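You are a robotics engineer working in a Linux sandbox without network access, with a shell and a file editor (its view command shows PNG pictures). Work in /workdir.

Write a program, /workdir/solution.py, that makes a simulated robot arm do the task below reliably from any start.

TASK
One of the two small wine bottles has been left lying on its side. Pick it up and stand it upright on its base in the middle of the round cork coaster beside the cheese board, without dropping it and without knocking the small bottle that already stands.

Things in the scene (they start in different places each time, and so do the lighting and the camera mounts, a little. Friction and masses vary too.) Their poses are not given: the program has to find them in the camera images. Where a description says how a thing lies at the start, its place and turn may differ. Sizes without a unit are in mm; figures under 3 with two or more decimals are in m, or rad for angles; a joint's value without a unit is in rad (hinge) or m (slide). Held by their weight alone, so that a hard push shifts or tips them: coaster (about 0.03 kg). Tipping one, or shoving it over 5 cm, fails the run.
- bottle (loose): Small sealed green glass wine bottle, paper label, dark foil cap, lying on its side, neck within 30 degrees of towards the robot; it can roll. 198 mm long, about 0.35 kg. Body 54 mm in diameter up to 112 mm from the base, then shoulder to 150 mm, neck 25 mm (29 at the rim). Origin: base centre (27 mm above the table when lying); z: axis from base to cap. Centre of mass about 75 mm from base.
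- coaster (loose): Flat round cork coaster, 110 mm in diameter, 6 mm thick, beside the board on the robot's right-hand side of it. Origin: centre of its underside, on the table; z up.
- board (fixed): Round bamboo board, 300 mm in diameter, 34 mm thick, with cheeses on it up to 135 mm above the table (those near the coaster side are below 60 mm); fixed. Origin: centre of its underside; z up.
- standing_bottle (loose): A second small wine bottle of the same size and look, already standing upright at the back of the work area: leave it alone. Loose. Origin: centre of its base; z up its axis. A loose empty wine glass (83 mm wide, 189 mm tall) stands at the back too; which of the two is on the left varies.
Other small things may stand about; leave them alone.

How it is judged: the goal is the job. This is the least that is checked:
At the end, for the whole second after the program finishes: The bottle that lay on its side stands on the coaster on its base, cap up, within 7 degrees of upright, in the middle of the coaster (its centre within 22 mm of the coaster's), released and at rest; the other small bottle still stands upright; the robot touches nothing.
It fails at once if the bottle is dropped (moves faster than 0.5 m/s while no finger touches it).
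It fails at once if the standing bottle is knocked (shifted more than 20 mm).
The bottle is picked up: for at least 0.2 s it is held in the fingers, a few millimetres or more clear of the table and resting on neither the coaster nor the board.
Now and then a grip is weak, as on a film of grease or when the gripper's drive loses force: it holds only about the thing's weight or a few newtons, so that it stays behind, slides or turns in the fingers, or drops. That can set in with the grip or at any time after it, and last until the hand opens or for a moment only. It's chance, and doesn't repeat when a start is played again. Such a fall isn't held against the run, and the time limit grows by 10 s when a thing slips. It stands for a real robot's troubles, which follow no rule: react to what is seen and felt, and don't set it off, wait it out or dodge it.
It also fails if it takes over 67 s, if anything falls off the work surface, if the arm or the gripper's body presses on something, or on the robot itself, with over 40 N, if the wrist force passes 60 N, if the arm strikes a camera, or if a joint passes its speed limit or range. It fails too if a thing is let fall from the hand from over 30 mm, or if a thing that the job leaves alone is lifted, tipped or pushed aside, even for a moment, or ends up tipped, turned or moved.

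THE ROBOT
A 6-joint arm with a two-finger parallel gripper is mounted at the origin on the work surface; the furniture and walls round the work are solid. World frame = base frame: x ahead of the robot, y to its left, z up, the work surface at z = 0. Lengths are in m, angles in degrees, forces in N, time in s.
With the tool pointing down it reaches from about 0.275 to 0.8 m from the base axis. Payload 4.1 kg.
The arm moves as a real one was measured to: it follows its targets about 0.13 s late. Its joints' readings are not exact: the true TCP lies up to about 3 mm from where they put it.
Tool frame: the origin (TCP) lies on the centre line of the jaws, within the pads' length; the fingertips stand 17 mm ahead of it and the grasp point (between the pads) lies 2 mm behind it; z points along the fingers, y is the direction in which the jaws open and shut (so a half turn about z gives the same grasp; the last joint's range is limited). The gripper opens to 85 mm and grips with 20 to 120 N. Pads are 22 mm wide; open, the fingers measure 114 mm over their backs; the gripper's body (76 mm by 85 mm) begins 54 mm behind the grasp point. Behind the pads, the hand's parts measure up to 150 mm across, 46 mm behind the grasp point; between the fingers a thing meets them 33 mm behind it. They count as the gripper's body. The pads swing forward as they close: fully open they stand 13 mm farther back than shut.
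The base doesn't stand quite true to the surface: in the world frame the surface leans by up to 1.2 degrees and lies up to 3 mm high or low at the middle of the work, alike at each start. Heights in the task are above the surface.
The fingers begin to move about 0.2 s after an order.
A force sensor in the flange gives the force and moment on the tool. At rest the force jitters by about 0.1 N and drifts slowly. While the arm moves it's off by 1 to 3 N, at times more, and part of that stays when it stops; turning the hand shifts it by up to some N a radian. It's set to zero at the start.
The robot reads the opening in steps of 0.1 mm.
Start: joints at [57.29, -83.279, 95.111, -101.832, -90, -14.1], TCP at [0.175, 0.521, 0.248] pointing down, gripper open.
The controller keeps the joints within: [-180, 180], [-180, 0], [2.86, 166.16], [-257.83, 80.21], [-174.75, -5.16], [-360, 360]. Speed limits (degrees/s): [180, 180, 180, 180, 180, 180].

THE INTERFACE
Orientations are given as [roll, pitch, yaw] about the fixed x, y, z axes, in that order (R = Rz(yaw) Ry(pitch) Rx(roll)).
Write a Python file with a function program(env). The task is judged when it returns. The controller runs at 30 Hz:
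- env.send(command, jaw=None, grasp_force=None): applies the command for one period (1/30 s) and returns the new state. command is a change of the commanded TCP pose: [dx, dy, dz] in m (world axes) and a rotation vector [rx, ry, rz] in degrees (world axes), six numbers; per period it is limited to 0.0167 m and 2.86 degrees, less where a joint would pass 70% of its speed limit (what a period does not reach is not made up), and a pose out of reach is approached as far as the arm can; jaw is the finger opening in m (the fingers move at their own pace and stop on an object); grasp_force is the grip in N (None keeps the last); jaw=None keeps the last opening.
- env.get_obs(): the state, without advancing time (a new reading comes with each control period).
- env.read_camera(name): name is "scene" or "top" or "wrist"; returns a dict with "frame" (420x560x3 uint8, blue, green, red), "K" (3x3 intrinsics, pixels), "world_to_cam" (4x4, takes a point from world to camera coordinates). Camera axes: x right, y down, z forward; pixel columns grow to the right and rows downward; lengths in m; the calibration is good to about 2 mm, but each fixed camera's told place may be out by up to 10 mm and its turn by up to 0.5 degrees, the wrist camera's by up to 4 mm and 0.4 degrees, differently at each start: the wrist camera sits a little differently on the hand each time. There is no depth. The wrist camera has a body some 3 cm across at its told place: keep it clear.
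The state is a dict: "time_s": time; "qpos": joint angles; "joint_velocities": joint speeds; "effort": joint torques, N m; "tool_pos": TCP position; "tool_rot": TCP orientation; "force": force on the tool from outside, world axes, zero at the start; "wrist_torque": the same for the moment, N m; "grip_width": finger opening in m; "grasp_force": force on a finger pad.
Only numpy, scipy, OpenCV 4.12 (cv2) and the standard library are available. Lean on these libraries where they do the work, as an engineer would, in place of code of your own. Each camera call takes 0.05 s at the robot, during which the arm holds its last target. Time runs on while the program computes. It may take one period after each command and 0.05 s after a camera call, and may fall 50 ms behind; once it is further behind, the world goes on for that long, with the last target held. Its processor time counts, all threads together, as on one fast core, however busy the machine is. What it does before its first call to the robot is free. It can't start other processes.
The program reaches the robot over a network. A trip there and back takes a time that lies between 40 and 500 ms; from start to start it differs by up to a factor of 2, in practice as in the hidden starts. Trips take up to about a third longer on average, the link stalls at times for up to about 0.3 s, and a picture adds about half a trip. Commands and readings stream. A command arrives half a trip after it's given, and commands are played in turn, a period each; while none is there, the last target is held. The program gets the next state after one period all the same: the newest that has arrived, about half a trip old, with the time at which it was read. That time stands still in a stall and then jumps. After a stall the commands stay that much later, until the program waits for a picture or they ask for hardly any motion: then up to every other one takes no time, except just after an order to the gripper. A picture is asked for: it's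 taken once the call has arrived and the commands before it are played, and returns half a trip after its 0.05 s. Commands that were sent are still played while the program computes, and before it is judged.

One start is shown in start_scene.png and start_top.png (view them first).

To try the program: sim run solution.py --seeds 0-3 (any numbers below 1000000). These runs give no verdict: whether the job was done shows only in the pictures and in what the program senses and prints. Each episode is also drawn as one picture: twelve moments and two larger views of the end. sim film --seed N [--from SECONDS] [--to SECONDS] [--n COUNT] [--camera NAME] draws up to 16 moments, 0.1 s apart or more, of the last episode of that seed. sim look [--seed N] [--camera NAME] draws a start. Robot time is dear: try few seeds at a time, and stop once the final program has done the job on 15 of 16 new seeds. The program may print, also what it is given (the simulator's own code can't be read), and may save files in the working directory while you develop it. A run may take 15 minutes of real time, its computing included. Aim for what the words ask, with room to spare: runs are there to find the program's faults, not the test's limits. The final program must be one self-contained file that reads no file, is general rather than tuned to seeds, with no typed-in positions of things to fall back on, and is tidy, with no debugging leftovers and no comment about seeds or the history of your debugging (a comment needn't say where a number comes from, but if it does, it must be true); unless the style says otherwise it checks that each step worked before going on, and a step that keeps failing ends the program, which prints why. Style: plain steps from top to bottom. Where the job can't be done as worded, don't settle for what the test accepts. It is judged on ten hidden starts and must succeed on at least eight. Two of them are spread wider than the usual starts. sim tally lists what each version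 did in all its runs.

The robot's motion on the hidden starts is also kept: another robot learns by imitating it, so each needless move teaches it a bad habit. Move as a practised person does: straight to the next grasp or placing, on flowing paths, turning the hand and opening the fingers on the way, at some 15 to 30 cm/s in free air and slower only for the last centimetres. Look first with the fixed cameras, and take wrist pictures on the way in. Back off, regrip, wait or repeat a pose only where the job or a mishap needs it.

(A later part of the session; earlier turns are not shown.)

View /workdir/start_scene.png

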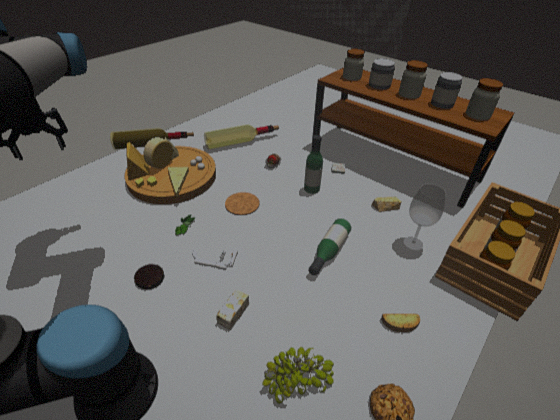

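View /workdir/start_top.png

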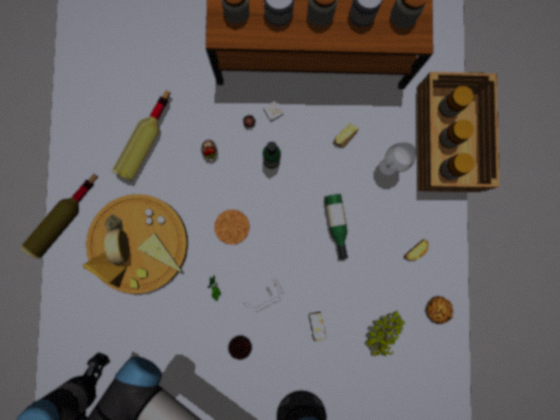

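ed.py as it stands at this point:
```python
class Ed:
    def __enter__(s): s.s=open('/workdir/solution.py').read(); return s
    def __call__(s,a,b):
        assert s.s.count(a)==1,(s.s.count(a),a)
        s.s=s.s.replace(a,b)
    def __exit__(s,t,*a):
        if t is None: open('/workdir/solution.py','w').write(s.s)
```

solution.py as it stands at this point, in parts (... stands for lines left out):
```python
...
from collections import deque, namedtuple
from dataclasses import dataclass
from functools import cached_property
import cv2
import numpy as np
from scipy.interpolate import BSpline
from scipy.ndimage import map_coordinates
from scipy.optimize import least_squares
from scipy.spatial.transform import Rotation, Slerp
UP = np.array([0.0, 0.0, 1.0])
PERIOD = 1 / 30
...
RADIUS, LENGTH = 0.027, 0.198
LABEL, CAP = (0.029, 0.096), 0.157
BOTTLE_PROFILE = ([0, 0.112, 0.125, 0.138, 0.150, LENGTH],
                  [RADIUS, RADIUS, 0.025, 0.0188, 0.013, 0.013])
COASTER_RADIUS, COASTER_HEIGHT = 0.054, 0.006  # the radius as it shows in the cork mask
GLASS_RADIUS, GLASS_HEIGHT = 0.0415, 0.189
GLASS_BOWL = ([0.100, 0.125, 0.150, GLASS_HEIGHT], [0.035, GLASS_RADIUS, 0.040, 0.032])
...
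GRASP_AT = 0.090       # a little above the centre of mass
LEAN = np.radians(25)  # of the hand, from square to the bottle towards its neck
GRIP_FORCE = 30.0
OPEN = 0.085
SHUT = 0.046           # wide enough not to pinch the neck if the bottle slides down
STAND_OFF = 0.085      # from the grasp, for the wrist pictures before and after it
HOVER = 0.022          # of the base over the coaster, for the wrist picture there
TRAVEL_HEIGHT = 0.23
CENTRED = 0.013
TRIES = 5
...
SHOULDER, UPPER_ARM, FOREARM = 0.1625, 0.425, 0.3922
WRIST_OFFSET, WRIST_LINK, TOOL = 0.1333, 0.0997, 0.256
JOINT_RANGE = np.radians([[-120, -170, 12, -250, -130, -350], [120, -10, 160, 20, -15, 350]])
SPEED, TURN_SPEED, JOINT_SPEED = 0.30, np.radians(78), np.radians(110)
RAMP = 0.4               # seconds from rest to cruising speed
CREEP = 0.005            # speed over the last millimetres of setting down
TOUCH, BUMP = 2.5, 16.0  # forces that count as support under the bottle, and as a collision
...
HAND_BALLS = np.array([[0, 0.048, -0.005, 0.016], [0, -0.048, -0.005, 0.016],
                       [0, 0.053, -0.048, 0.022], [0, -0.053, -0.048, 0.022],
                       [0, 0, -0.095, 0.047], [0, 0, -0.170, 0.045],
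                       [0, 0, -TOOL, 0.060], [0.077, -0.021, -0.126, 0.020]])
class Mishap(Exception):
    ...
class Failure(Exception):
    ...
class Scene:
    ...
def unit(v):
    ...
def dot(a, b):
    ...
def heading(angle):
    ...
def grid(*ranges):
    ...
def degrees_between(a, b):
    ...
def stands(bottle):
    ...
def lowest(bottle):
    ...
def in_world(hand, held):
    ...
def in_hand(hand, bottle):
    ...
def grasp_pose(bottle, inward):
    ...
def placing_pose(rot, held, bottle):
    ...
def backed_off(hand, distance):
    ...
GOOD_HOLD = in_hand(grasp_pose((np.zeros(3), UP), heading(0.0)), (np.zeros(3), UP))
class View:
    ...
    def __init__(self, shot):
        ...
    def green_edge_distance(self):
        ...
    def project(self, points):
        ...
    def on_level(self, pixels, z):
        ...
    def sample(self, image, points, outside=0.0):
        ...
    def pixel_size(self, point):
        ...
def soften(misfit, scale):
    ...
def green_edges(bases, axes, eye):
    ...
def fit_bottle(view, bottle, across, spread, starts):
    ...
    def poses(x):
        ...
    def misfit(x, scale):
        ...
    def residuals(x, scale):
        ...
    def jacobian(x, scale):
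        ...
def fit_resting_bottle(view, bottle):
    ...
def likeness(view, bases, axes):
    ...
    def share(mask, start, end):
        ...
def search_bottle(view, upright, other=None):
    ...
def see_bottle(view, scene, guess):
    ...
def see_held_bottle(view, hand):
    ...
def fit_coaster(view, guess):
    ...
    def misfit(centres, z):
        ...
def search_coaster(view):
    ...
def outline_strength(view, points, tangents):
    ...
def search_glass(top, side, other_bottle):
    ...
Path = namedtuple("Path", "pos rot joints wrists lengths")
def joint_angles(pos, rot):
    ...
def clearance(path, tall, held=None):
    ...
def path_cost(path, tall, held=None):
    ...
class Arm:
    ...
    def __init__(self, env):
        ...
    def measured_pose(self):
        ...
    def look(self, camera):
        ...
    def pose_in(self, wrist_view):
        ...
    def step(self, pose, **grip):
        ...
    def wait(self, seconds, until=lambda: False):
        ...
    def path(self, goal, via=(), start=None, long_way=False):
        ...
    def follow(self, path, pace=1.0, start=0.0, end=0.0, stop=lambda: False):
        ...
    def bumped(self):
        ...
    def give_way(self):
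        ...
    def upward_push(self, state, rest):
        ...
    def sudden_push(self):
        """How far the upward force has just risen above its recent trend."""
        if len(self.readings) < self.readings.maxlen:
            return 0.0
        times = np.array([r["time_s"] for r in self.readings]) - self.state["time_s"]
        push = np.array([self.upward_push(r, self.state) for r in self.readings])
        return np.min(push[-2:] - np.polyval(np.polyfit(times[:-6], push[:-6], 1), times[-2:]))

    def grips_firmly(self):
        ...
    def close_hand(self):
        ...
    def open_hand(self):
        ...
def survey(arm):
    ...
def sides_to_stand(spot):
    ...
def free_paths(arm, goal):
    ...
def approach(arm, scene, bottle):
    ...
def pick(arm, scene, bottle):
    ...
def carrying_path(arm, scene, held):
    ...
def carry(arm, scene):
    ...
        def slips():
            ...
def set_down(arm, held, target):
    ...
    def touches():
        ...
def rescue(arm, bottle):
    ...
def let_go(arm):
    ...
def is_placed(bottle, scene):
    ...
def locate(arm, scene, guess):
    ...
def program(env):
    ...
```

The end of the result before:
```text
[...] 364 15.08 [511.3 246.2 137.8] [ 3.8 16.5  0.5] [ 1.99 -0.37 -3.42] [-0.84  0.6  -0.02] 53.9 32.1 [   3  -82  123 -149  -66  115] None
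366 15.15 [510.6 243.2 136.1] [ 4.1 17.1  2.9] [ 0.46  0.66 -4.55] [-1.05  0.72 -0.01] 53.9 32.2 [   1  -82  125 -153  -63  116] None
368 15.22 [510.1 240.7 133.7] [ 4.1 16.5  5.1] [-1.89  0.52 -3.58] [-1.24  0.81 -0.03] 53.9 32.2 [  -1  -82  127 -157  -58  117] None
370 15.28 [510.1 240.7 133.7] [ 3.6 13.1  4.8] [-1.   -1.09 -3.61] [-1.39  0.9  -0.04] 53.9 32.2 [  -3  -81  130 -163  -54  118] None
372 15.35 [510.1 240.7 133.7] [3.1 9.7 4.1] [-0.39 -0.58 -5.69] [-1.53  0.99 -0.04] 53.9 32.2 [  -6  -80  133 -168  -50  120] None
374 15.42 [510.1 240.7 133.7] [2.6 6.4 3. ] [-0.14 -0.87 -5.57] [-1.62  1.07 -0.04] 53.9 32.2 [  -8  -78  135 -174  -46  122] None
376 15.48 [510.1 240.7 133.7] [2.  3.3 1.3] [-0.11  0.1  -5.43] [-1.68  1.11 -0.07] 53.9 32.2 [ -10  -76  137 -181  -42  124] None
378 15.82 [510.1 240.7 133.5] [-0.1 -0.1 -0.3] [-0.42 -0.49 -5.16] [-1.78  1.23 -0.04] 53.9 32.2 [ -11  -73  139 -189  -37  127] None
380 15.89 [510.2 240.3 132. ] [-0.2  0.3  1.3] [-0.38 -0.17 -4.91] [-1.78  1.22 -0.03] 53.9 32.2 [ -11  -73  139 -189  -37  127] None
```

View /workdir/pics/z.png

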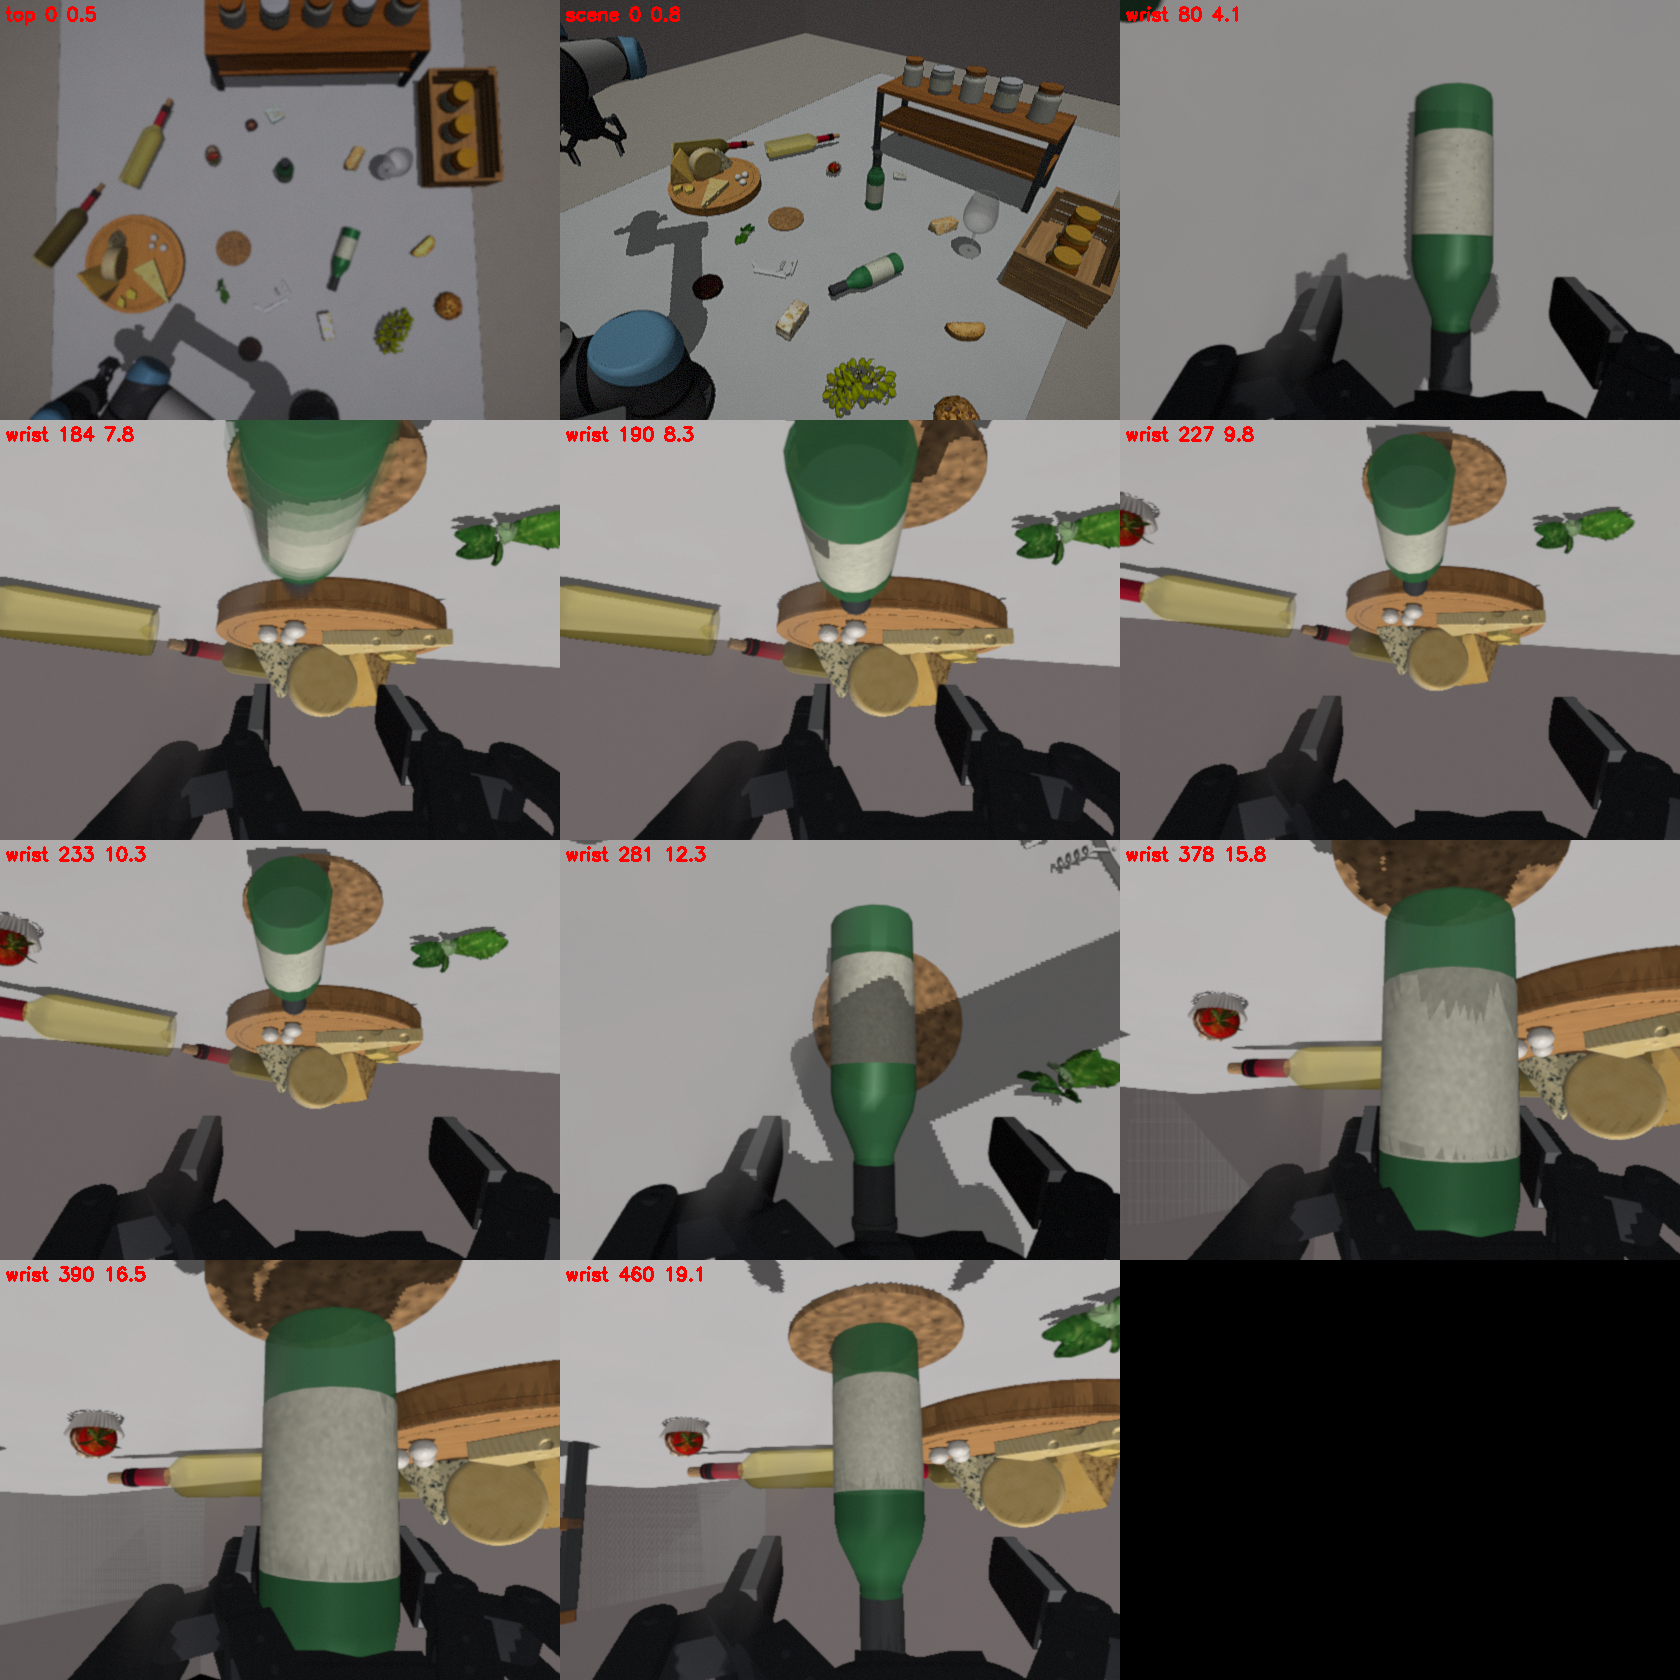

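```bash
cd /workdir; python - <<'E'
from ed import Ed
with Ed() as R:
    R('''        if len(self.readings) < self.readings.maxlen:
            return 0.0
        times = np.array([r["time_s"] for r in self.readings]) - self.state["time_s"]
''','''        times = np.array([r["time_s"] for r in self.readings]) - self.state["time_s"]
        if len(times) < self.readings.maxlen or np.diff(times).max() > 2.5 * PERIOD:
            return 0.0  # no trend yet, or a stall of the link has jerked the arm
''')
E
sed -n '/^# -* moving/,$p' solution.py; python -m pyflakes solution.py 2>&1 | head -3; awk 'length>112' solution.py
```

```text
# ---------------------------------------------------------------- moving

Path = namedtuple("Path", "pos rot joints wrists lengths")


def joint_angles(pos, rot):
    """The arm's joint angles along a path, and the centres of its first two wrist joints."""
    x, z = rot.apply([1, 0, 0]), rot.apply(UP)
    centre = pos - TOOL * z
    q1 = np.arctan2(centre[:, 1], centre[:, 0])
    q1 -= np.arcsin(np.minimum(WRIST_OFFSET / np.hypot(centre[:, 0], centre[:, 1]), 1))
    ahead, left = heading(q1), heading(q1 + np.pi / 2)
    link = unit(np.cross(z, left))
    wrist = centre - WRIST_LINK * link
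    reach, rise = dot(wrist, ahead)[:, 0], wrist[:, 2] - SHOULDER
    q3 = np.arccos(np.clip((reach ** 2 + rise ** 2 - UPPER_ARM ** 2 - FOREARM ** 2)
                           / (2 * UPPER_ARM * FOREARM), -1, 1))
    q2 = -np.arctan2(rise, reach) - np.arctan2(FOREARM * np.sin(q3), UPPER_ARM + FOREARM * np.cos(q3))
    q4 = -np.arctan2(link[:, 2], dot(link, ahead)[:, 0]) - np.pi / 2 - q2 - q3
    q5 = -np.arccos(dot(z, left)[:, 0])
    q6 = np.unwrap(np.arctan2(dot(x, np.cross(z, link)), dot(x, link))[:, 0])
    return np.c_[q1, q2, q3, q4, q5, q6], np.stack([wrist, wrist - WRIST_OFFSET * left], axis=1)


def clearance(path, tall, held=None):
    """The gaps to the tall things along a path, and the least height of wrist and camera."""
    balls = HAND_BALLS
    if held is not None:
        along = np.linspace(0.015, LENGTH - 0.01, 6)
        balls = np.r_[balls, np.c_[held[0] + along[:, None] * held[1], np.interp(along, *BOTTLE_PROFILE)]]
    centres = path.pos[:, None] + np.einsum("nij,bj->nbi", path.rot.as_matrix(), balls[:, :3])
    centres = np.concatenate([path.wrists, centres], axis=1)
    wrist_and_camera = [0, 1, len(HAND_BALLS), len(HAND_BALLS) + 1]
    radii = np.r_[0.06, 0.06, balls[:, 3]]
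    gaps = [np.hypot(np.maximum(np.linalg.norm(centres[..., :2] - (x, y), axis=2) - radius, 0),
                     np.maximum(centres[..., 2] - height, 0)) - radii for x, y, radius, height in tall]
    return np.min(gaps, axis=(0, 2)), np.min((centres[..., 2] - radii)[:, wrist_and_camera])


def path_cost(path, tall, held=None):
    """Seconds at cruising speed, plus penalties for tight spots; infinite if it can't be done."""
    gaps, height = clearance(path, tall, held)
    margin = np.min(np.minimum(path.joints - JOINT_RANGE[0], JOINT_RANGE[1] - path.joints))
    if gaps.min() < -0.005 or height < 0.02 or margin < 0:
        return np.inf
    tight = np.maximum(0.065 - gaps, 0)
    return (path.lengths[-1] + 25 * tight.max() + 60 * tight.mean() + 40 * max(0.06 - height, 0)
            + 4 * max(0.25 - margin, 0))


class Arm:
    """The robot: its commanded pose, its recent readings and its basic moves."""

    def __init__(self, env):
        self.env = env
        self.state = env.get_obs()
        self.readings = deque([self.state], maxlen=18)
        self.pose = self.home = self.measured_pose()
        tool_to_world = np.eye(4)
        tool_to_world[:3, :3], tool_to_world[:3, 3] = self.pose[1].as_matrix(), self.pose[0]
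        self.tool_to_cam = env.read_camera("wrist")["world_to_cam"] @ tool_to_world

    def measured_pose(self):
        return (np.array(self.state["tool_pos"]),
                Rotation.from_euler("xyz", self.state["tool_rot"], degrees=True))

    def look(self, camera):
        return View(self.env.read_camera(camera))

    def pose_in(self, wrist_view):
        """The hand's pose at the moment of a wrist picture."""
        tool_to_world = np.linalg.inv(wrist_view.world_to_cam) @ self.tool_to_cam
        return tool_to_world[:3, 3], Rotation.from_matrix(tool_to_world[:3, :3])

    def step(self, pose, **grip):
        turn = (pose[1] * self.pose[1].inv()).as_rotvec(degrees=True)
        self.state = self.env.send(np.r_[pose[0] - self.pose[0], turn], **grip)
        self.pose = pose
        if self.state["time_s"] > self.readings[-1]["time_s"]:
            self.readings.append(self.state)

    def wait(self, seconds, until=lambda: False):
        """Hold still until the condition is met (True) or the time is over (False)."""
        for _ in range(round(seconds / PERIOD)):
            self.step(self.pose)
            if until():
                return True
        return False

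    def path(self, goal, via=(), start=None, long_way=False):
        """A smooth path to `goal`, drawn towards the (position, share of the turn) in `via`."""
        pos, rot = start or self.pose
        points = np.array([np.r_[p, share] for p, share in [(pos, 0), *via, (goal[0], 1)]])
        degree = min(2, len(points) - 1)
        knots = np.r_[[0] * degree, np.linspace(0, 1, len(points) - degree + 1), [1] * degree]
        curve = BSpline(knots, points, degree)(np.linspace(0, 1, 100))
        turn = (goal[1] * rot.inv()).as_rotvec()
        if long_way:
            turn -= 2 * np.pi * unit(turn)
        rots = Rotation.from_rotvec(curve[:, 3:] * turn) * rot
        joints, wrists = joint_angles(curve[:, :3], rots)
        if start is None:
            joints[:, 5] += 2 * np.pi * round((self.state["qpos"][5] - np.degrees(joints[0, 5])) / 360)
        steps = np.diff(curve, axis=0)
        seconds = np.linalg.norm([np.linalg.norm(steps[:, :3], axis=1) / SPEED,
                                  np.abs(steps[:, 3]) * np.linalg.norm(turn) / TURN_SPEED,
                                  np.abs(np.diff(joints, axis=0)).max(axis=1) / JOINT_SPEED], 6, axis=0)
        return Path(curve[:, :3], rots, joints, wrists, np.r_[0, np.cumsum(seconds + 1e-7)])

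    def follow(self, path, pace=1.0, start=0.0, end=0.0, stop=lambda: False):
        """Run the path at shares of the cruising speed; False if `stop` or a bump ends it early."""
        s = path.lengths
        ramps = np.minimum(start ** 2 + 2 * s / RAMP, end ** 2 + 2 * (s[-1] - s) / RAMP)
        paces = np.minimum(pace, np.sqrt(ramps))
        times = np.r_[0, np.cumsum(2 * np.diff(s) / (paces[1:] + paces[:-1]))]
        rot_at = Slerp(times, path.rot)
        self.readings = deque([self.state], maxlen=self.readings.maxlen)
        for t in np.linspace(0, times[-1], int(times[-1] / PERIOD) + 2)[1:]:
            self.step((np.array([np.interp(t, times, x) for x in path.pos.T]), rot_at(t)))
            if self.bumped():
                self.give_way()
                return False
            if stop():
                return False
        return True

    def bumped(self):
        """Whether a load has come on faster than the force sensor drifts."""
        now, before = self.state["force"], self.readings[0]["force"]
        return np.linalg.norm(now - before) > BUMP and np.linalg.norm(now) > np.linalg.norm(before)

    def give_way(self):
        """Take the target back to where the hand was when it last felt something."""
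        path = self.path(self.measured_pose())
        count = int(path.lengths[-1] / PERIOD) + 1
        for i in np.linspace(0, len(path.pos) - 1, count + 1).astype(int)[1:]:
            self.step((path.pos[i], path.rot[int(i)]))

    def upward_push(self, state, rest):
        """The upward force at the fingers since `rest`, read mainly from the steadier moment."""
        lever = np.cross(0.22 * self.pose[1].apply(UP), UP)
        force, moment = state["force"] - rest["force"], state["wrist_torque"] - rest["wrist_torque"]
        return (0.003 * force[2] + lever @ moment) / (0.003 + lever @ lever)

    def sudden_push(self):
        """How far the upward force has just risen above its recent trend."""
        times = np.array([r["time_s"] for r in self.readings]) - self.state["time_s"]
        if len(times) < self.readings.maxlen or np.diff(times).max() > 2.5 * PERIOD:
            return 0.0  # no trend yet, or a stall of the link has jerked the arm
        push = np.array([self.upward_push(r, self.state) for r in self.readings])
        return np.min(push[-2:] - np.polyval(np.polyfit(times[:-6], push[:-6], 1), times[-2:]))

    def grips_firmly(self):
        return (abs(self.state["grip_width"] - 2 * RADIUS) < 0.004
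                and self.state["grasp_force"] > 0.6 * GRIP_FORCE)

    def close_hand(self):
        self.step(self.pose, jaw=SHUT, grasp_force=GRIP_FORCE)
        self.wait(1.5, until=self.grips_firmly)
        self.wait(2 * PERIOD)  # the jolt of the closing fingers passes
        return self.grips_firmly()

    def open_hand(self):
        self.step(self.pose, jaw=OPEN)
        if not self.wait(2.5, until=lambda: self.state["grip_width"] > 0.07):
            raise Failure("the hand does not open")


# ---------------------------------------------------------------- the steps

def survey(arm):
    """Find the lying bottle, the coaster and the tall things with the fixed cameras."""
    for _ in range(3):
        top, side = arm.look("top"), arm.look("scene")
        other, other_match = search_bottle(side, upright=True)
        if other_match < 0.3:
            missing = "the standing bottle"
            continue
        other = other[0]
        bottle, match = search_bottle(top, False, other)
        if match < 0.55:
            bottle, match = search_bottle(side, False, other)
        coaster, rim = search_coaster(top)
        if rim < 0.6:
            coaster, rim = search_coaster(side)
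        if match < 0.55 or rim < 0.6:
            missing = "the lying bottle" if match < 0.55 else "the coaster"
            continue
        glass = search_glass(top, side, other)
        coaster[2] = COASTER_HEIGHT
        tall = [(*other[:2], RADIUS, LENGTH), (*glass[:2], GLASS_RADIUS, GLASS_HEIGHT)]
        return bottle, Scene(coaster, other, tall)
    raise Failure(f"the cameras do not show {missing}")


def sides_to_stand(spot):
    """Level directions in which the hand may point at a bottle that stands at `spot`."""
    return heading(np.arctan2(spot[1], spot[0]) + np.radians(np.arange(-15.0, 61, 7.5)))


def free_paths(arm, goal):
    """Ways for the empty hand to reach `goal`, passing high over the table if it is far."""
    here, there = arm.pose[0], goal[0]
    turn = (goal[1] * arm.pose[1].inv()).magnitude()
    if np.linalg.norm(here - there) < 0.15 and turn < 1.0:
        yield arm.path(goal)
    for height in (TRAVEL_HEIGHT, TRAVEL_HEIGHT + 0.12):
        rise = [(np.r_[here[:2], height], 0)] if here[2] < height else []
        via = [*rise, (np.r_[there[:2], max(height, there[2])], 0.9)]
        yield arm.path(goal, via)
        if turn > 2.0:
            yield arm.path(goal, via, long_way=True)


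def approach(arm, scene, bottle):
    """Bring the open hand to just short of the bottle; return the side it comes from."""
    itself = [(*bottle[0][:2], RADIUS, LENGTH)]
    options = [(np.inf, None, None)]
    for inward in sides_to_stand(bottle[0]) if stands(bottle) else [-UP]:
        grasp = grasp_pose(bottle, inward)
        short = backed_off(grasp, STAND_OFF)
        way_in = path_cost(arm.path(grasp, start=short), scene.tall)
        for path in free_paths(arm, short):
            if not stands(bottle) or clearance(path, itself)[0].min() > 0.015:
                options.append((path_cost(path, scene.tall) + way_in, path, inward))
    cost, path, inward = min(options, key=lambda option: option[0])
    if np.isinf(cost):
        raise Failure("there is no clear way to the bottle")
    if not arm.follow(path, end=0.25):
        raise Mishap("the hand met something on its way to the bottle")
    return inward


def pick(arm, scene, bottle):
    """Aim with the wrist camera and grip the bottle; return the pose it was seen in."""
    for _ in range(3):
        inward = approach(arm, scene, bottle)
        expected, bottle = bottle, see_bottle(arm.look("wrist"), scene, bottle)
        if bottle is None:
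            raise Mishap("the bottle is not where it was expected")
        if np.linalg.norm(bottle[0] - expected[0]) < 0.04 and degrees_between(bottle[1], expected[1]) < 15:
            break
    else:
        raise Mishap("the bottle keeps moving")
    grasp = grasp_pose((bottle[0], UP) if stands(bottle) else bottle, inward)
    if not arm.follow(arm.path(grasp, [(backed_off(grasp, 0.055)[0], 1)]), pace=0.5, start=0.25):
        raise Mishap("the hand met something beside the bottle")
    if not arm.close_hand():
        raise Mishap("the fingers have no firm grip on the bottle")
    return bottle


def carrying_path(arm, scene, held):
    """The best path that turns the held bottle upright and brings it over the coaster."""
    bottle = in_world(arm.pose, held)
    hover = scene.coaster + HOVER * UP, UP
    if np.linalg.norm(bottle[0] - hover[0]) < 0.06 and bottle[1][2] > 0.8 and lowest(bottle) > 0.015:
        paths = [arm.path(placing_pose(arm.pose[1], held, hover))]
    else:
        paths = []
        if stands(bottle):
            lifted = arm.pose[0] + max(0.035 - lowest(bottle), 0) * UP
        else:
            lifted = backed_off(arm.pose, max(0.075 - lowest(bottle), 0))[0]
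        for inward in sides_to_stand(scene.coaster):
            goal = placing_pose(grasp_pose(hover, inward)[1], held, hover)
            above = goal[0] + 0.018 * UP
            for bow in (0.0, 0.05, 0.10):
                middle = (lifted + above) / 2
                middle = np.r_[middle[:2] - bow * unit(middle[:2]), above[2] + 0.005]
                paths.append(arm.path(goal, [(lifted, 0), (middle, 0.5), (above, 1)]))
    costs = [path_cost(path, scene.tall, held) for path in paths]
    if np.isinf(min(costs)):
        raise Mishap("there is no clear way to the coaster with this hold")
    return paths[np.argmin(costs)]


def carry(arm, scene):
    """Bring the bottle upright over the coaster; return how it sits in the hand there."""
    held = GOOD_HOLD
    for _ in range(4):
        airborne = arm.state["time_s"] + 1.2

        def slips():
            return not arm.grips_firmly() or (arm.state["time_s"] > airborne and arm.sudden_push() > TOUCH)

        if not arm.follow(carrying_path(arm, scene, held), end=0.1, stop=slips):
            print("felt the bottle slip or touch something")
            arm.wait(0.3)
        view = arm.look("wrist")
        hand = arm.pose_in(view)
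        held = see_held_bottle(view, hand)
        if held is None:
            raise Mishap("the bottle has left the fingers")
        base, axis = bottle = in_world(hand, held)
        if stands(bottle) and np.linalg.norm((base - scene.coaster)[:2]) < 0.06:
            coaster, rim = fit_coaster(view, scene.coaster)
            if rim > 0.2:
                scene.coaster = coaster
            if (degrees_between(axis, UP) < 5 and base[2] > scene.coaster[2] + 0.005
                    and np.linalg.norm((base - scene.coaster)[:2]) < 0.03):
                return held
        shifted = np.linalg.norm(held[0] - GOOD_HOLD[0]) > 0.008
        if not arm.grips_firmly() or (shifted and lowest(bottle) < 0.012):
            raise Mishap("the bottle has slipped in the fingers")
    raise Mishap("the bottle keeps shifting in the fingers")


def set_down(arm, held, target):
    """Lower the held bottle to the pose `target`, the last bit by touch; True if it was felt."""
    level_jaws = arm.pose[1] if stands(target) else grasp_pose(target, -UP)[1]
    pos, rot = placing_pose(level_jaws, held, target)
    near = pos + 0.003 * UP
    rest = arm.state

    def touches():
        return arm.upward_push(arm.state, rest) > TOUCH

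    turn = (rot * arm.pose[1].inv()).magnitude()
    if turn > 0.1:
        # The hand swings in an arc, so that the bottle's edge stays off the table.
        crest = (arm.pose[0] + near) / 2 + (0.006 + 0.04 * turn ** 2) * UP
        arrived = arm.follow(arm.path((near, rot), [(crest, 0.5)]), pace=0.4)
        arm.wait(0.3)
        rest = arm.state
    else:
        over = np.r_[near[:2], max((arm.pose[0][2] + near[2]) / 2, near[2])]
        arrived = arm.follow(arm.path((near, rot), [(over, 1)]), pace=0.25, end=CREEP / SPEED, stop=touches)
    if not arrived:
        arm.give_way()
        return False
    last_reading = None
    for _ in range(round(0.012 / CREEP / PERIOD)):
        stalled, last_reading = arm.state["time_s"] == last_reading, arm.state["time_s"]
        arm.step(arm.pose if stalled else (arm.pose[0] - CREEP * PERIOD * UP, rot))
        if touches():
            arm.give_way()
            return True
    return False


def rescue(arm, bottle):
    """If the bottle is still in the fingers, bring it to rest where it is; return its likely pose."""
    for _ in range(3):
        arm.wait(0.2)
        view = arm.look("wrist")
        hand = arm.pose_in(view)
        held = see_held_bottle(view, hand)
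        if held is None or arm.state["grip_width"] > 0.07:
            break
        base, axis = bottle = in_world(hand, held)
        floor = np.clip(lowest(bottle), 0, COASTER_HEIGHT)
        if stands(bottle):
            target = np.r_[base[:2], floor], UP
        else:
            target = np.r_[base[:2], floor + RADIUS], unit(np.r_[axis[:2], 0])
        if lowest(bottle) < 0.009 and degrees_between(axis, target[1]) < 8:
            break
        bottle = target
        set_down(arm, held, target)
    return bottle


def let_go(arm):
    """Open the hand and draw it back along the fingers."""
    arm.open_hand()
    path = arm.path(backed_off(arm.pose, STAND_OFF))
    if np.any(path.joints[-1] > JOINT_RANGE[1]):
        path = arm.path((backed_off(arm.pose, 0.05)[0] + 0.06 * UP, arm.pose[1]))
    if path.pos[-1, 2] < TRAVEL_HEIGHT and not arm.follow(path, pace=0.7):
        raise Failure("the hand is caught on something")


def is_placed(bottle, scene):
    return degrees_between(bottle[1], UP) < 5 and np.linalg.norm((bottle[0] - scene.coaster)[:2]) < CENTRED


def locate(arm, scene, guess):
    """Find the bottle once it is at rest, moving the arm out of the picture if need be."""
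    for cameras in (("wrist", "top", "scene"), ("top", "scene")):
        for camera in cameras:
            before = None
            for _ in range(12):
                view = arm.look(camera)
                bottle = see_bottle(view, scene, guess)
                if bottle is None:
                    break
                if camera == "wrist" and stands(bottle):
                    coaster, rim = fit_coaster(view, scene.coaster)
                    if rim > 0.3:
                        scene.coaster = coaster
                    if is_placed(bottle, scene):
                        return bottle
                if before is not None and np.linalg.norm(bottle[0] - before[0]) < 0.003:
                    return bottle
                before = guess = bottle
                arm.wait(0.2)
        if "wrist" in cameras:
            arm.follow(min(free_paths(arm, arm.home), key=lambda path: path_cost(path, scene.tall)))
    raise Failure("the cameras do not show the bottle at rest")


def program(env):
    """Look, pick, carry upright, set down, let go and check; after a mishap, start afresh."""
    arm = Arm(env)
    try:
        bottle, scene = survey(arm)
        for attempt in range(TRIES):
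            try:
                seen = pick(arm, scene, bottle)
                if attempt == 0 and np.linalg.norm(seen[0] - bottle[0]) < 0.03:
                    # The fixed camera is out by about as much at the coaster as at the bottle.
                    scene.coaster[:2] += (seen[0] - bottle[0] + GRASP_AT * (seen[1] - bottle[1]))[:2]
                bottle = seen
                held = carry(arm, scene)
                bottle = scene.coaster, UP
                if not set_down(arm, held, bottle):
                    raise Mishap("the coaster was not felt where it was seen")
            except Mishap as mishap:
                print(f"try {attempt + 1}: {mishap}")
                bottle = rescue(arm, bottle)
            let_go(arm)
            bottle = locate(arm, scene, bottle)
            if is_placed(bottle, scene):
                off = 1000 * np.linalg.norm((bottle[0] - scene.coaster)[:2])
                print(f"done: the bottle stands {off:.0f} mm from the middle of the coaster")
                return
        raise Failure(f"the bottle is not on the coaster after {TRIES} tries")
    except Failure as failure:
        print(f"stopped: {failure}")
```

```bash
cd /workdir; python - <<'E'
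from ed import Ed
with Ed() as R:
    R("""    if gaps.min() < -0.005 or height < 0.02 or margin < 0:""","""    if gaps.min() < min(gaps[0], 0) - 0.008 or height < 0.02 or margin < 0:""")
    R("self.wait(1.5, until=self.grips_firmly)","self.wait(1.3, until=self.grips_firmly)")
    R("""        airborne = arm.state["time_s"] + 1.2
""","""        airborne = arm.state["time_s"] + 1.2  # by then the weight has come on
""")
E
sim run solution.py --seeds 1000-1007
```

```text
seed 1000: ran (11.68 s, 0.17 s of it while the program computed)
  peaks (forces smoothed over 0.04 s; joint_speed as a share of its limit): {'wrist_N': 8.58, 'joint_speed': 0.5}
  printed:
    done: the bottle stands 4 mm from the middle of the coaster
seed 1001: ran (12.18 s, 0.11 s of it while the program computed)
  peaks (forces smoothed over 0.04 s; joint_speed as a share of its limit): {'wrist_N': 9.03, 'joint_speed': 0.43}
  printed:
    done: the bottle stands 1 mm from the middle of the coaster
seed 1002: ran (11.92 s, 0.16 s of it while the program computed)
  peaks (forces smoothed over 0.04 s; joint_speed as a share of its limit): {'wrist_N': 12.83, 'joint_speed': 0.47}
  printed:
    done: the bottle stands 0 mm from the middle of the coaster
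seed 1003: ran (12.15 s, 0.15 s of it while the program computed)
  peaks (forces smoothed over 0.04 s; joint_speed as a share of its limit): {'wrist_N': 7.32, 'joint_speed': 0.42}
  printed:
    done: the bottle stands 7 mm from the middle of the coaster
seed 1004: ran (12.12 s, 0.12 s of it while the program computed)
  peaks (forces smoothed over 0.04 s; joint_speed as a share of its limit): {'wrist_N': 12.74, 'joint_speed': 0.44}
  printed:
    done: the bottle stands 1 mm from the middle of the coaster
seed 1005: ran (12.25 s, 0.12 s of it while the program computed)
  peaks (forces smoothed over 0.04 s; joint_speed as a share of its limit): {'wrist_N': 10.3, 'joint_speed': 0.44}
  printed:
    done: the bottle stands 4 mm from the middle of the coaster
seed 1006: ran (11.52 s, 0.12 s of it while the program computed)
  peaks (forces smoothed over 0.04 s; joint_speed as a share of its limit): {'wrist_N': 4.74, 'joint_speed': 0.54}
  printed:
    done: the bottle stands 0 mm from the middle of the coaster
seed 1007: ran (11.08 s, 0.17 s of it while the program computed)
  peaks (forces smoothed over 0.04 s; joint_speed as a share of its limit): {'wrist_N': 5.66, 'joint_speed': 0.55}
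  printed:
    done: the bottle stands 0 mm from the middle of the coaster
seed 1000 drawn, picture: /workdir/pics/film_51_1000.png
seed 1001 drawn, picture: /workdir/pics/film_51_1001.png
seed 1002 drawn, picture: /workdir/pics/film_51_1002.png
seed 1003 drawn, picture: /workdir/pics/film_51_1003.png
seed 1004 drawn, picture: /workdir/pics/film_51_1004.png
seed 1005 drawn, picture: /workdir/pics/film_51_1005.png
seed 1006 drawn, picture: /workdir/pics/film_51_1006.png
seed 1007 drawn, picture: /workdir/pics/film_51_1007.png
8 run
```

```bash
cd /workdir; sim run solution.py --seeds 1008-1015 | grep -v drawn; sim tally; python - <<'E'
import cv2,glob,numpy as np
for k in (0,1):
    ims=[cv2.resize(cv2.imread(glob.glob('pics/film_*_%d.png'%s)[0])[675:],None,fx=.75,fy=.75,interpolation=cv2.INTER_AREA) for s in range(1000+8*k,1008+8*k)]
    cv2.imwrite('pics/end%d.png'%k,np.vstack([np.hstack(ims[i:i+2]) for i in range(0,8,2)]))
E
```

View /workdir/pics/end0.png

View /workdir/pics/end1.png

```text
seed 1008: ran (11.65 s, 0.15 s of it while the program computed)
  peaks (forces smoothed over 0.04 s; joint_speed as a share of its limit): {'wrist_N': 5.02, 'joint_speed': 0.41}
  printed:
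    done: the bottle stands 3 mm from the middle of the coaster
seed 1009: ran (12.03 s, 0.15 s of it while the program computed)
  peaks (forces smoothed over 0.04 s; joint_speed as a share of its limit): {'wrist_N': 5.24, 'joint_speed': 0.56}
  printed:
    done: the bottle stands 1 mm from the middle of the coaster
seed 1010: ran (11.42 s, 0.15 s of it while the program computed)
  peaks (forces smoothed over 0.04 s; joint_speed as a share of its limit): {'wrist_N': 4.56, 'joint_speed': 0.37}
  printed:
    done: the bottle stands 1 mm from the middle of the coaster
seed 1011: ran (11.35 s, 0.15 s of it while the program computed)
  peaks (forces smoothed over 0.04 s; joint_speed as a share of its limit): {'wrist_N': 10.41, 'joint_speed': 0.51}
  printed:
    done: the bottle stands 5 mm from the middle of the coaster
seed 1012: ran (12.26 s, 0.12 s of it while the program computed)
  peaks (forces smoothed over 0.04 s; joint_speed as a share of its limit): {'wrist_N': 7.03, 'joint_speed': 0.36}
  printed:
    done: the bottle stands 1 mm from the middle of the coaster
seed 1013: ran (16.33 s, 0.12 s of it while the program computed)
  peaks (forces smoothed over 0.04 s; joint_speed as a share of its limit): {'wrist_N': 10.79, 'joint_speed': 0.49}
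  printed:
    felt the bottle slip or touch something
    try 1: the bottle has slipped in the fingers
    done: the bottle stands 4 mm from the middle of the coaster
seed 1014: ran (12.14 s, 0.14 s of it while the program computed)
  peaks (forces smoothed over 0.04 s; joint_speed as a share of its limit): {'wrist_N': 7.29, 'joint_speed': 0.45}
  printed:
    done: the bottle stands 1 mm from the middle of the coaster
seed 1015: ran (11.63 s, 0.14 s of it while the program computed)
  peaks (forces smoothed over 0.04 s; joint_speed as a share of its limit): {'wrist_N': 16.48, 'joint_speed': 0.44}
  printed:
    done: the bottle stands 5 mm from the middle of the coaster
8 run
version 1, grab.py: 16 runs, on seeds 0-15; peak wrist force 0 N, highest fall 0 mm, largest shift of a thing to be left alone 0 mm
version 2, exp.py: 1 runs, on seeds 0; peak wrist force 12 N, highest fall 0 mm, largest shift of a thing to be left alone 0 mm
version 3, dev.py: 12 runs, on seeds 1-12; peak wrist force 32 N, highest fall 0 mm, largest shift of a thing to be left alone 0 mm
version 4, fault.py: 12 runs, on seeds 13-24; peak wrist force 15 N, highest fall 49 mm, largest shift of a thing to be left alone 0 mm
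version 5, fault.py: 2 runs, on seeds 19,22; peak wrist force 8 N, highest fall 35 mm, largest shift of a thing to be left alone 0 mm
version 6, solution.py as it stands: 16 runs, on seeds 1000-1015; peak wrist force 16 N, highest fall 0 mm, largest shift of a thing to be left alone 0 mm
```

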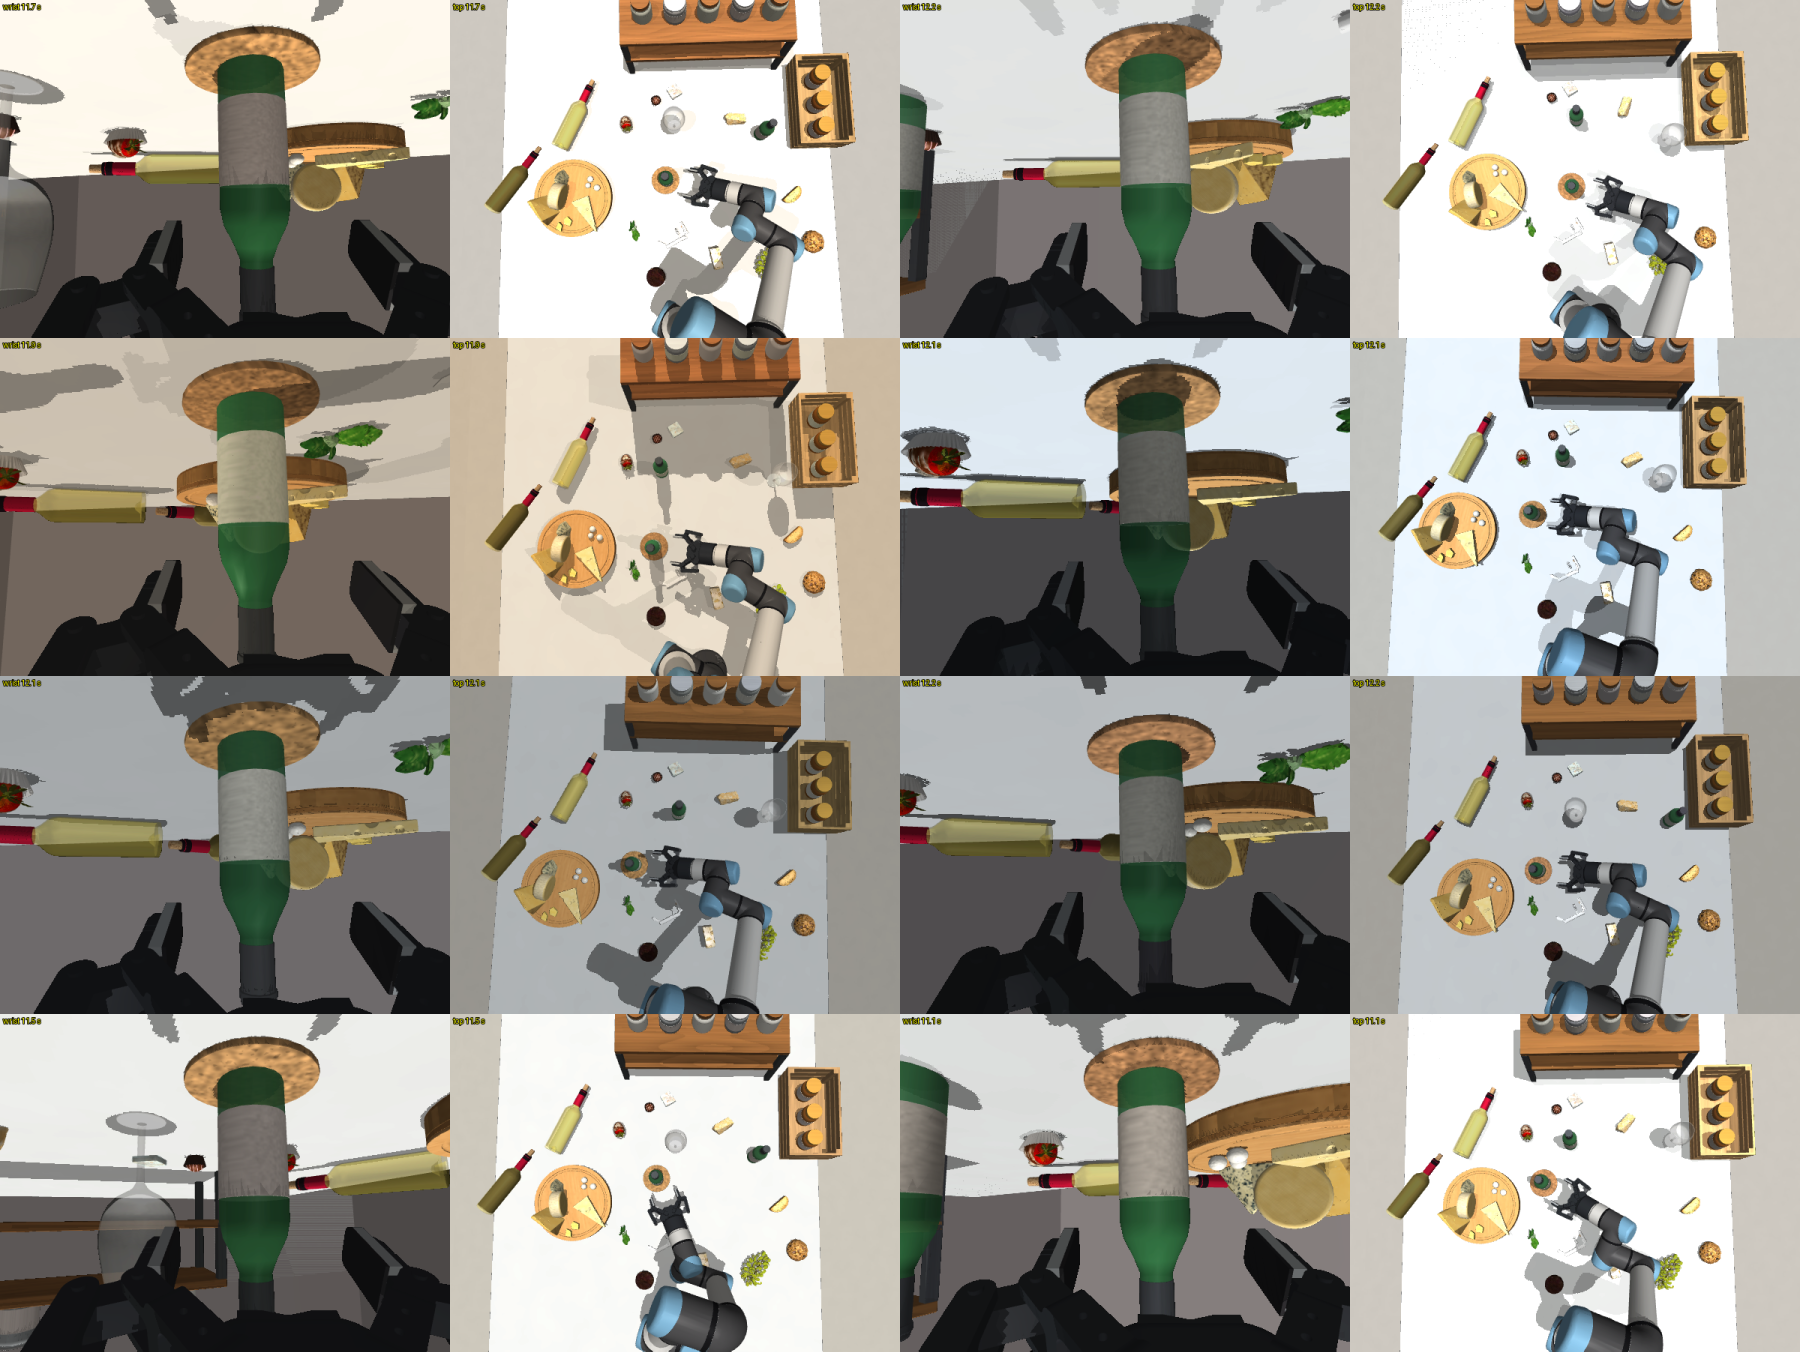

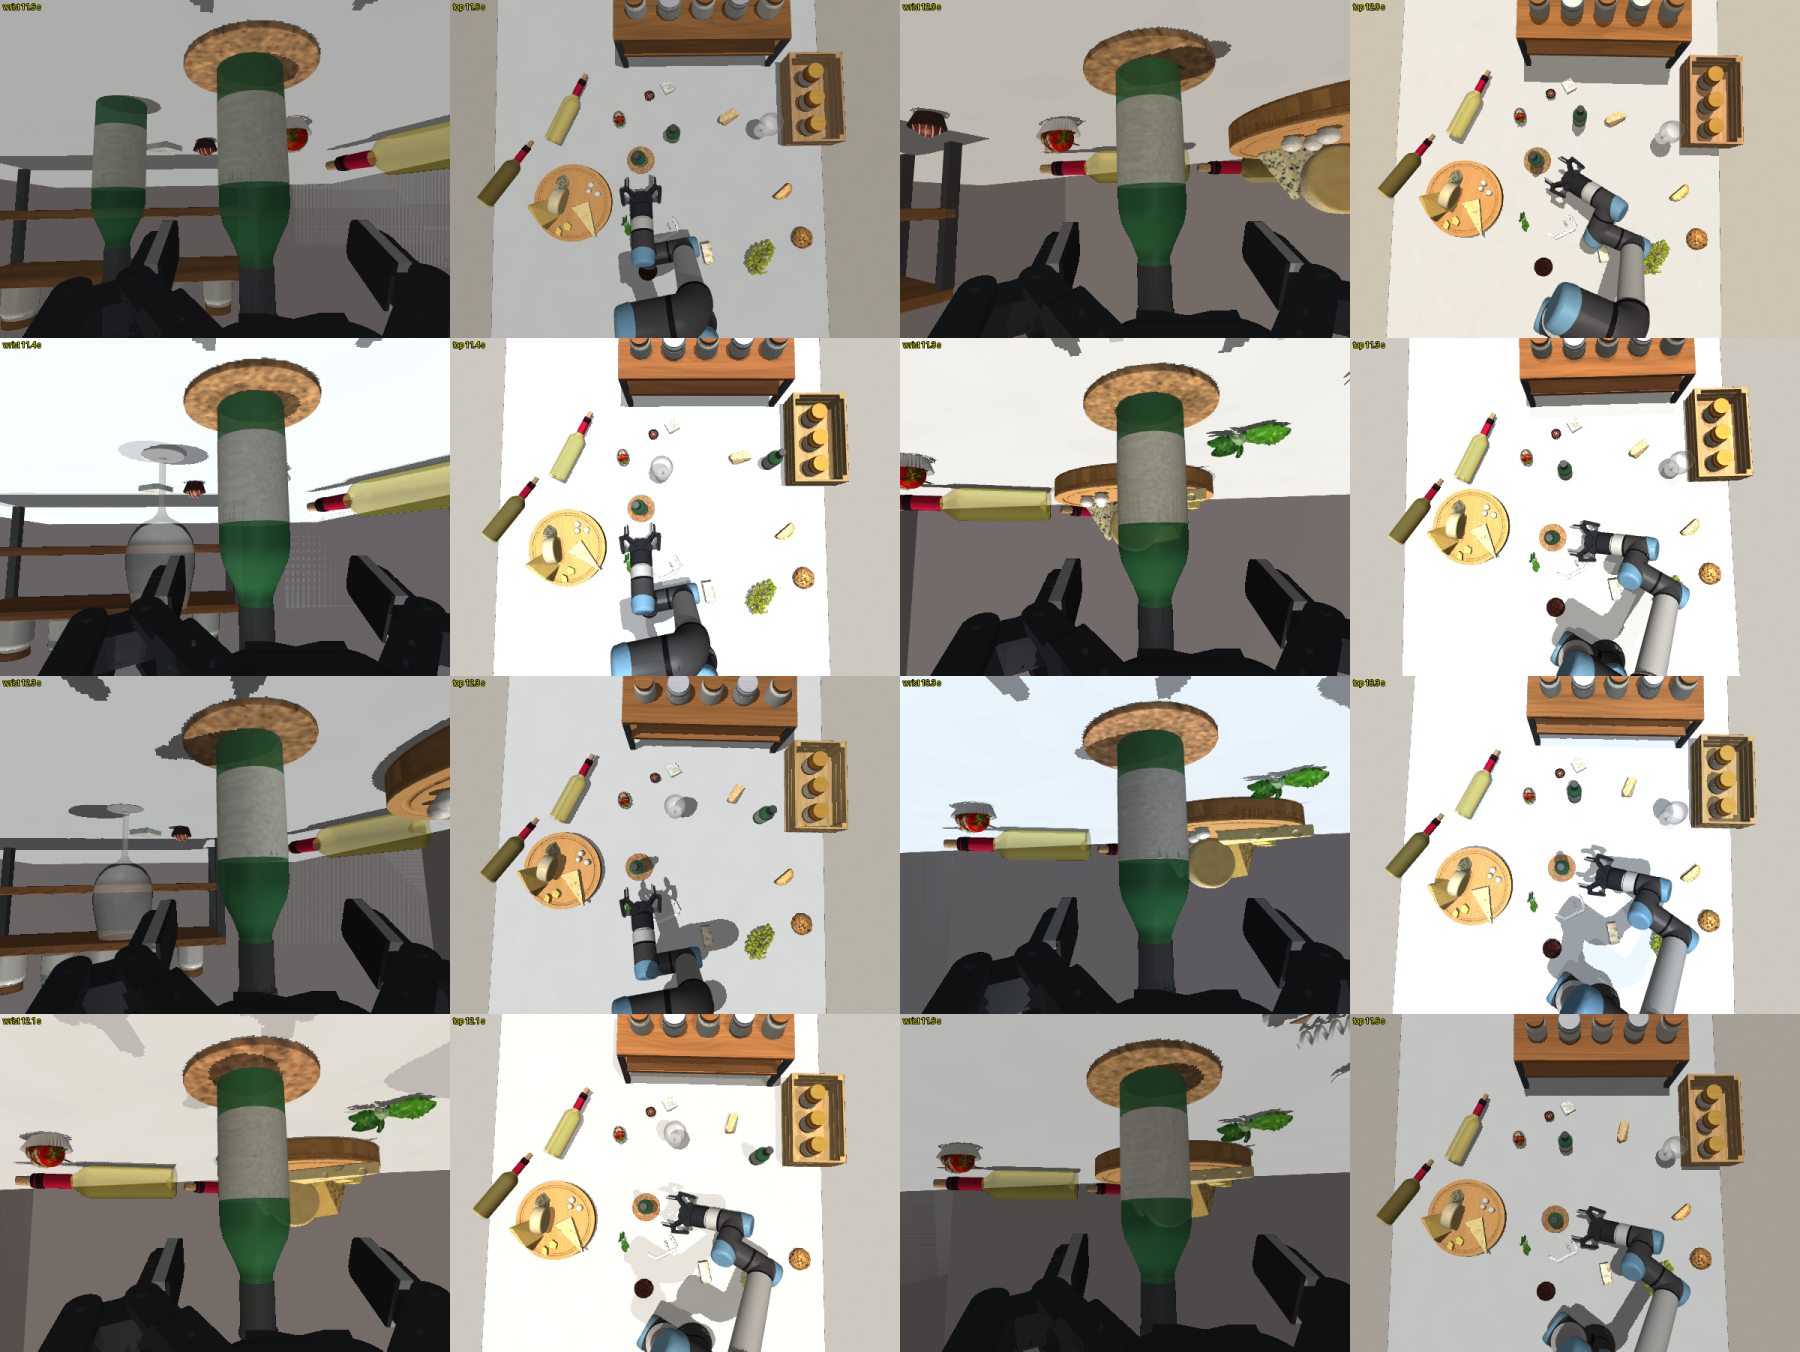

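```bash
cd /workdir; sim film --seed 1013 --from 4.5 --to 11 --n 12 --camera wrist; mkdir -p dev; mv c.py m.py z.py t?.py see.py mot.py exp.py grab.py rec.py dev.py fault.py show.py ed.py cases.json d dev/; rm -rf __pycache__; ls . pics/part*; grep -n "open(\|seed" solution.py
```

```text
picture: /workdir/pics/part_1_1013.png
pics/part_0_22.png
pics/part_1_1013.png

.:
dev
pics
solution.py
start_scene.png
start_top.png
```

View /workdir/pics/part_1_1013.png

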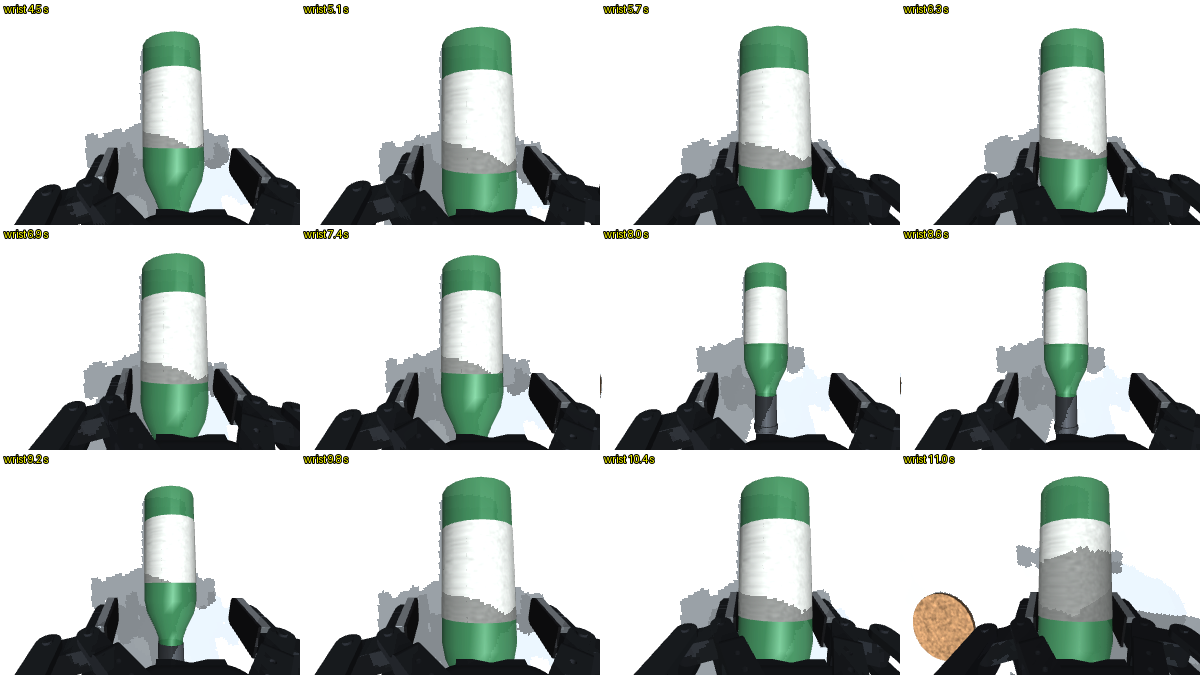

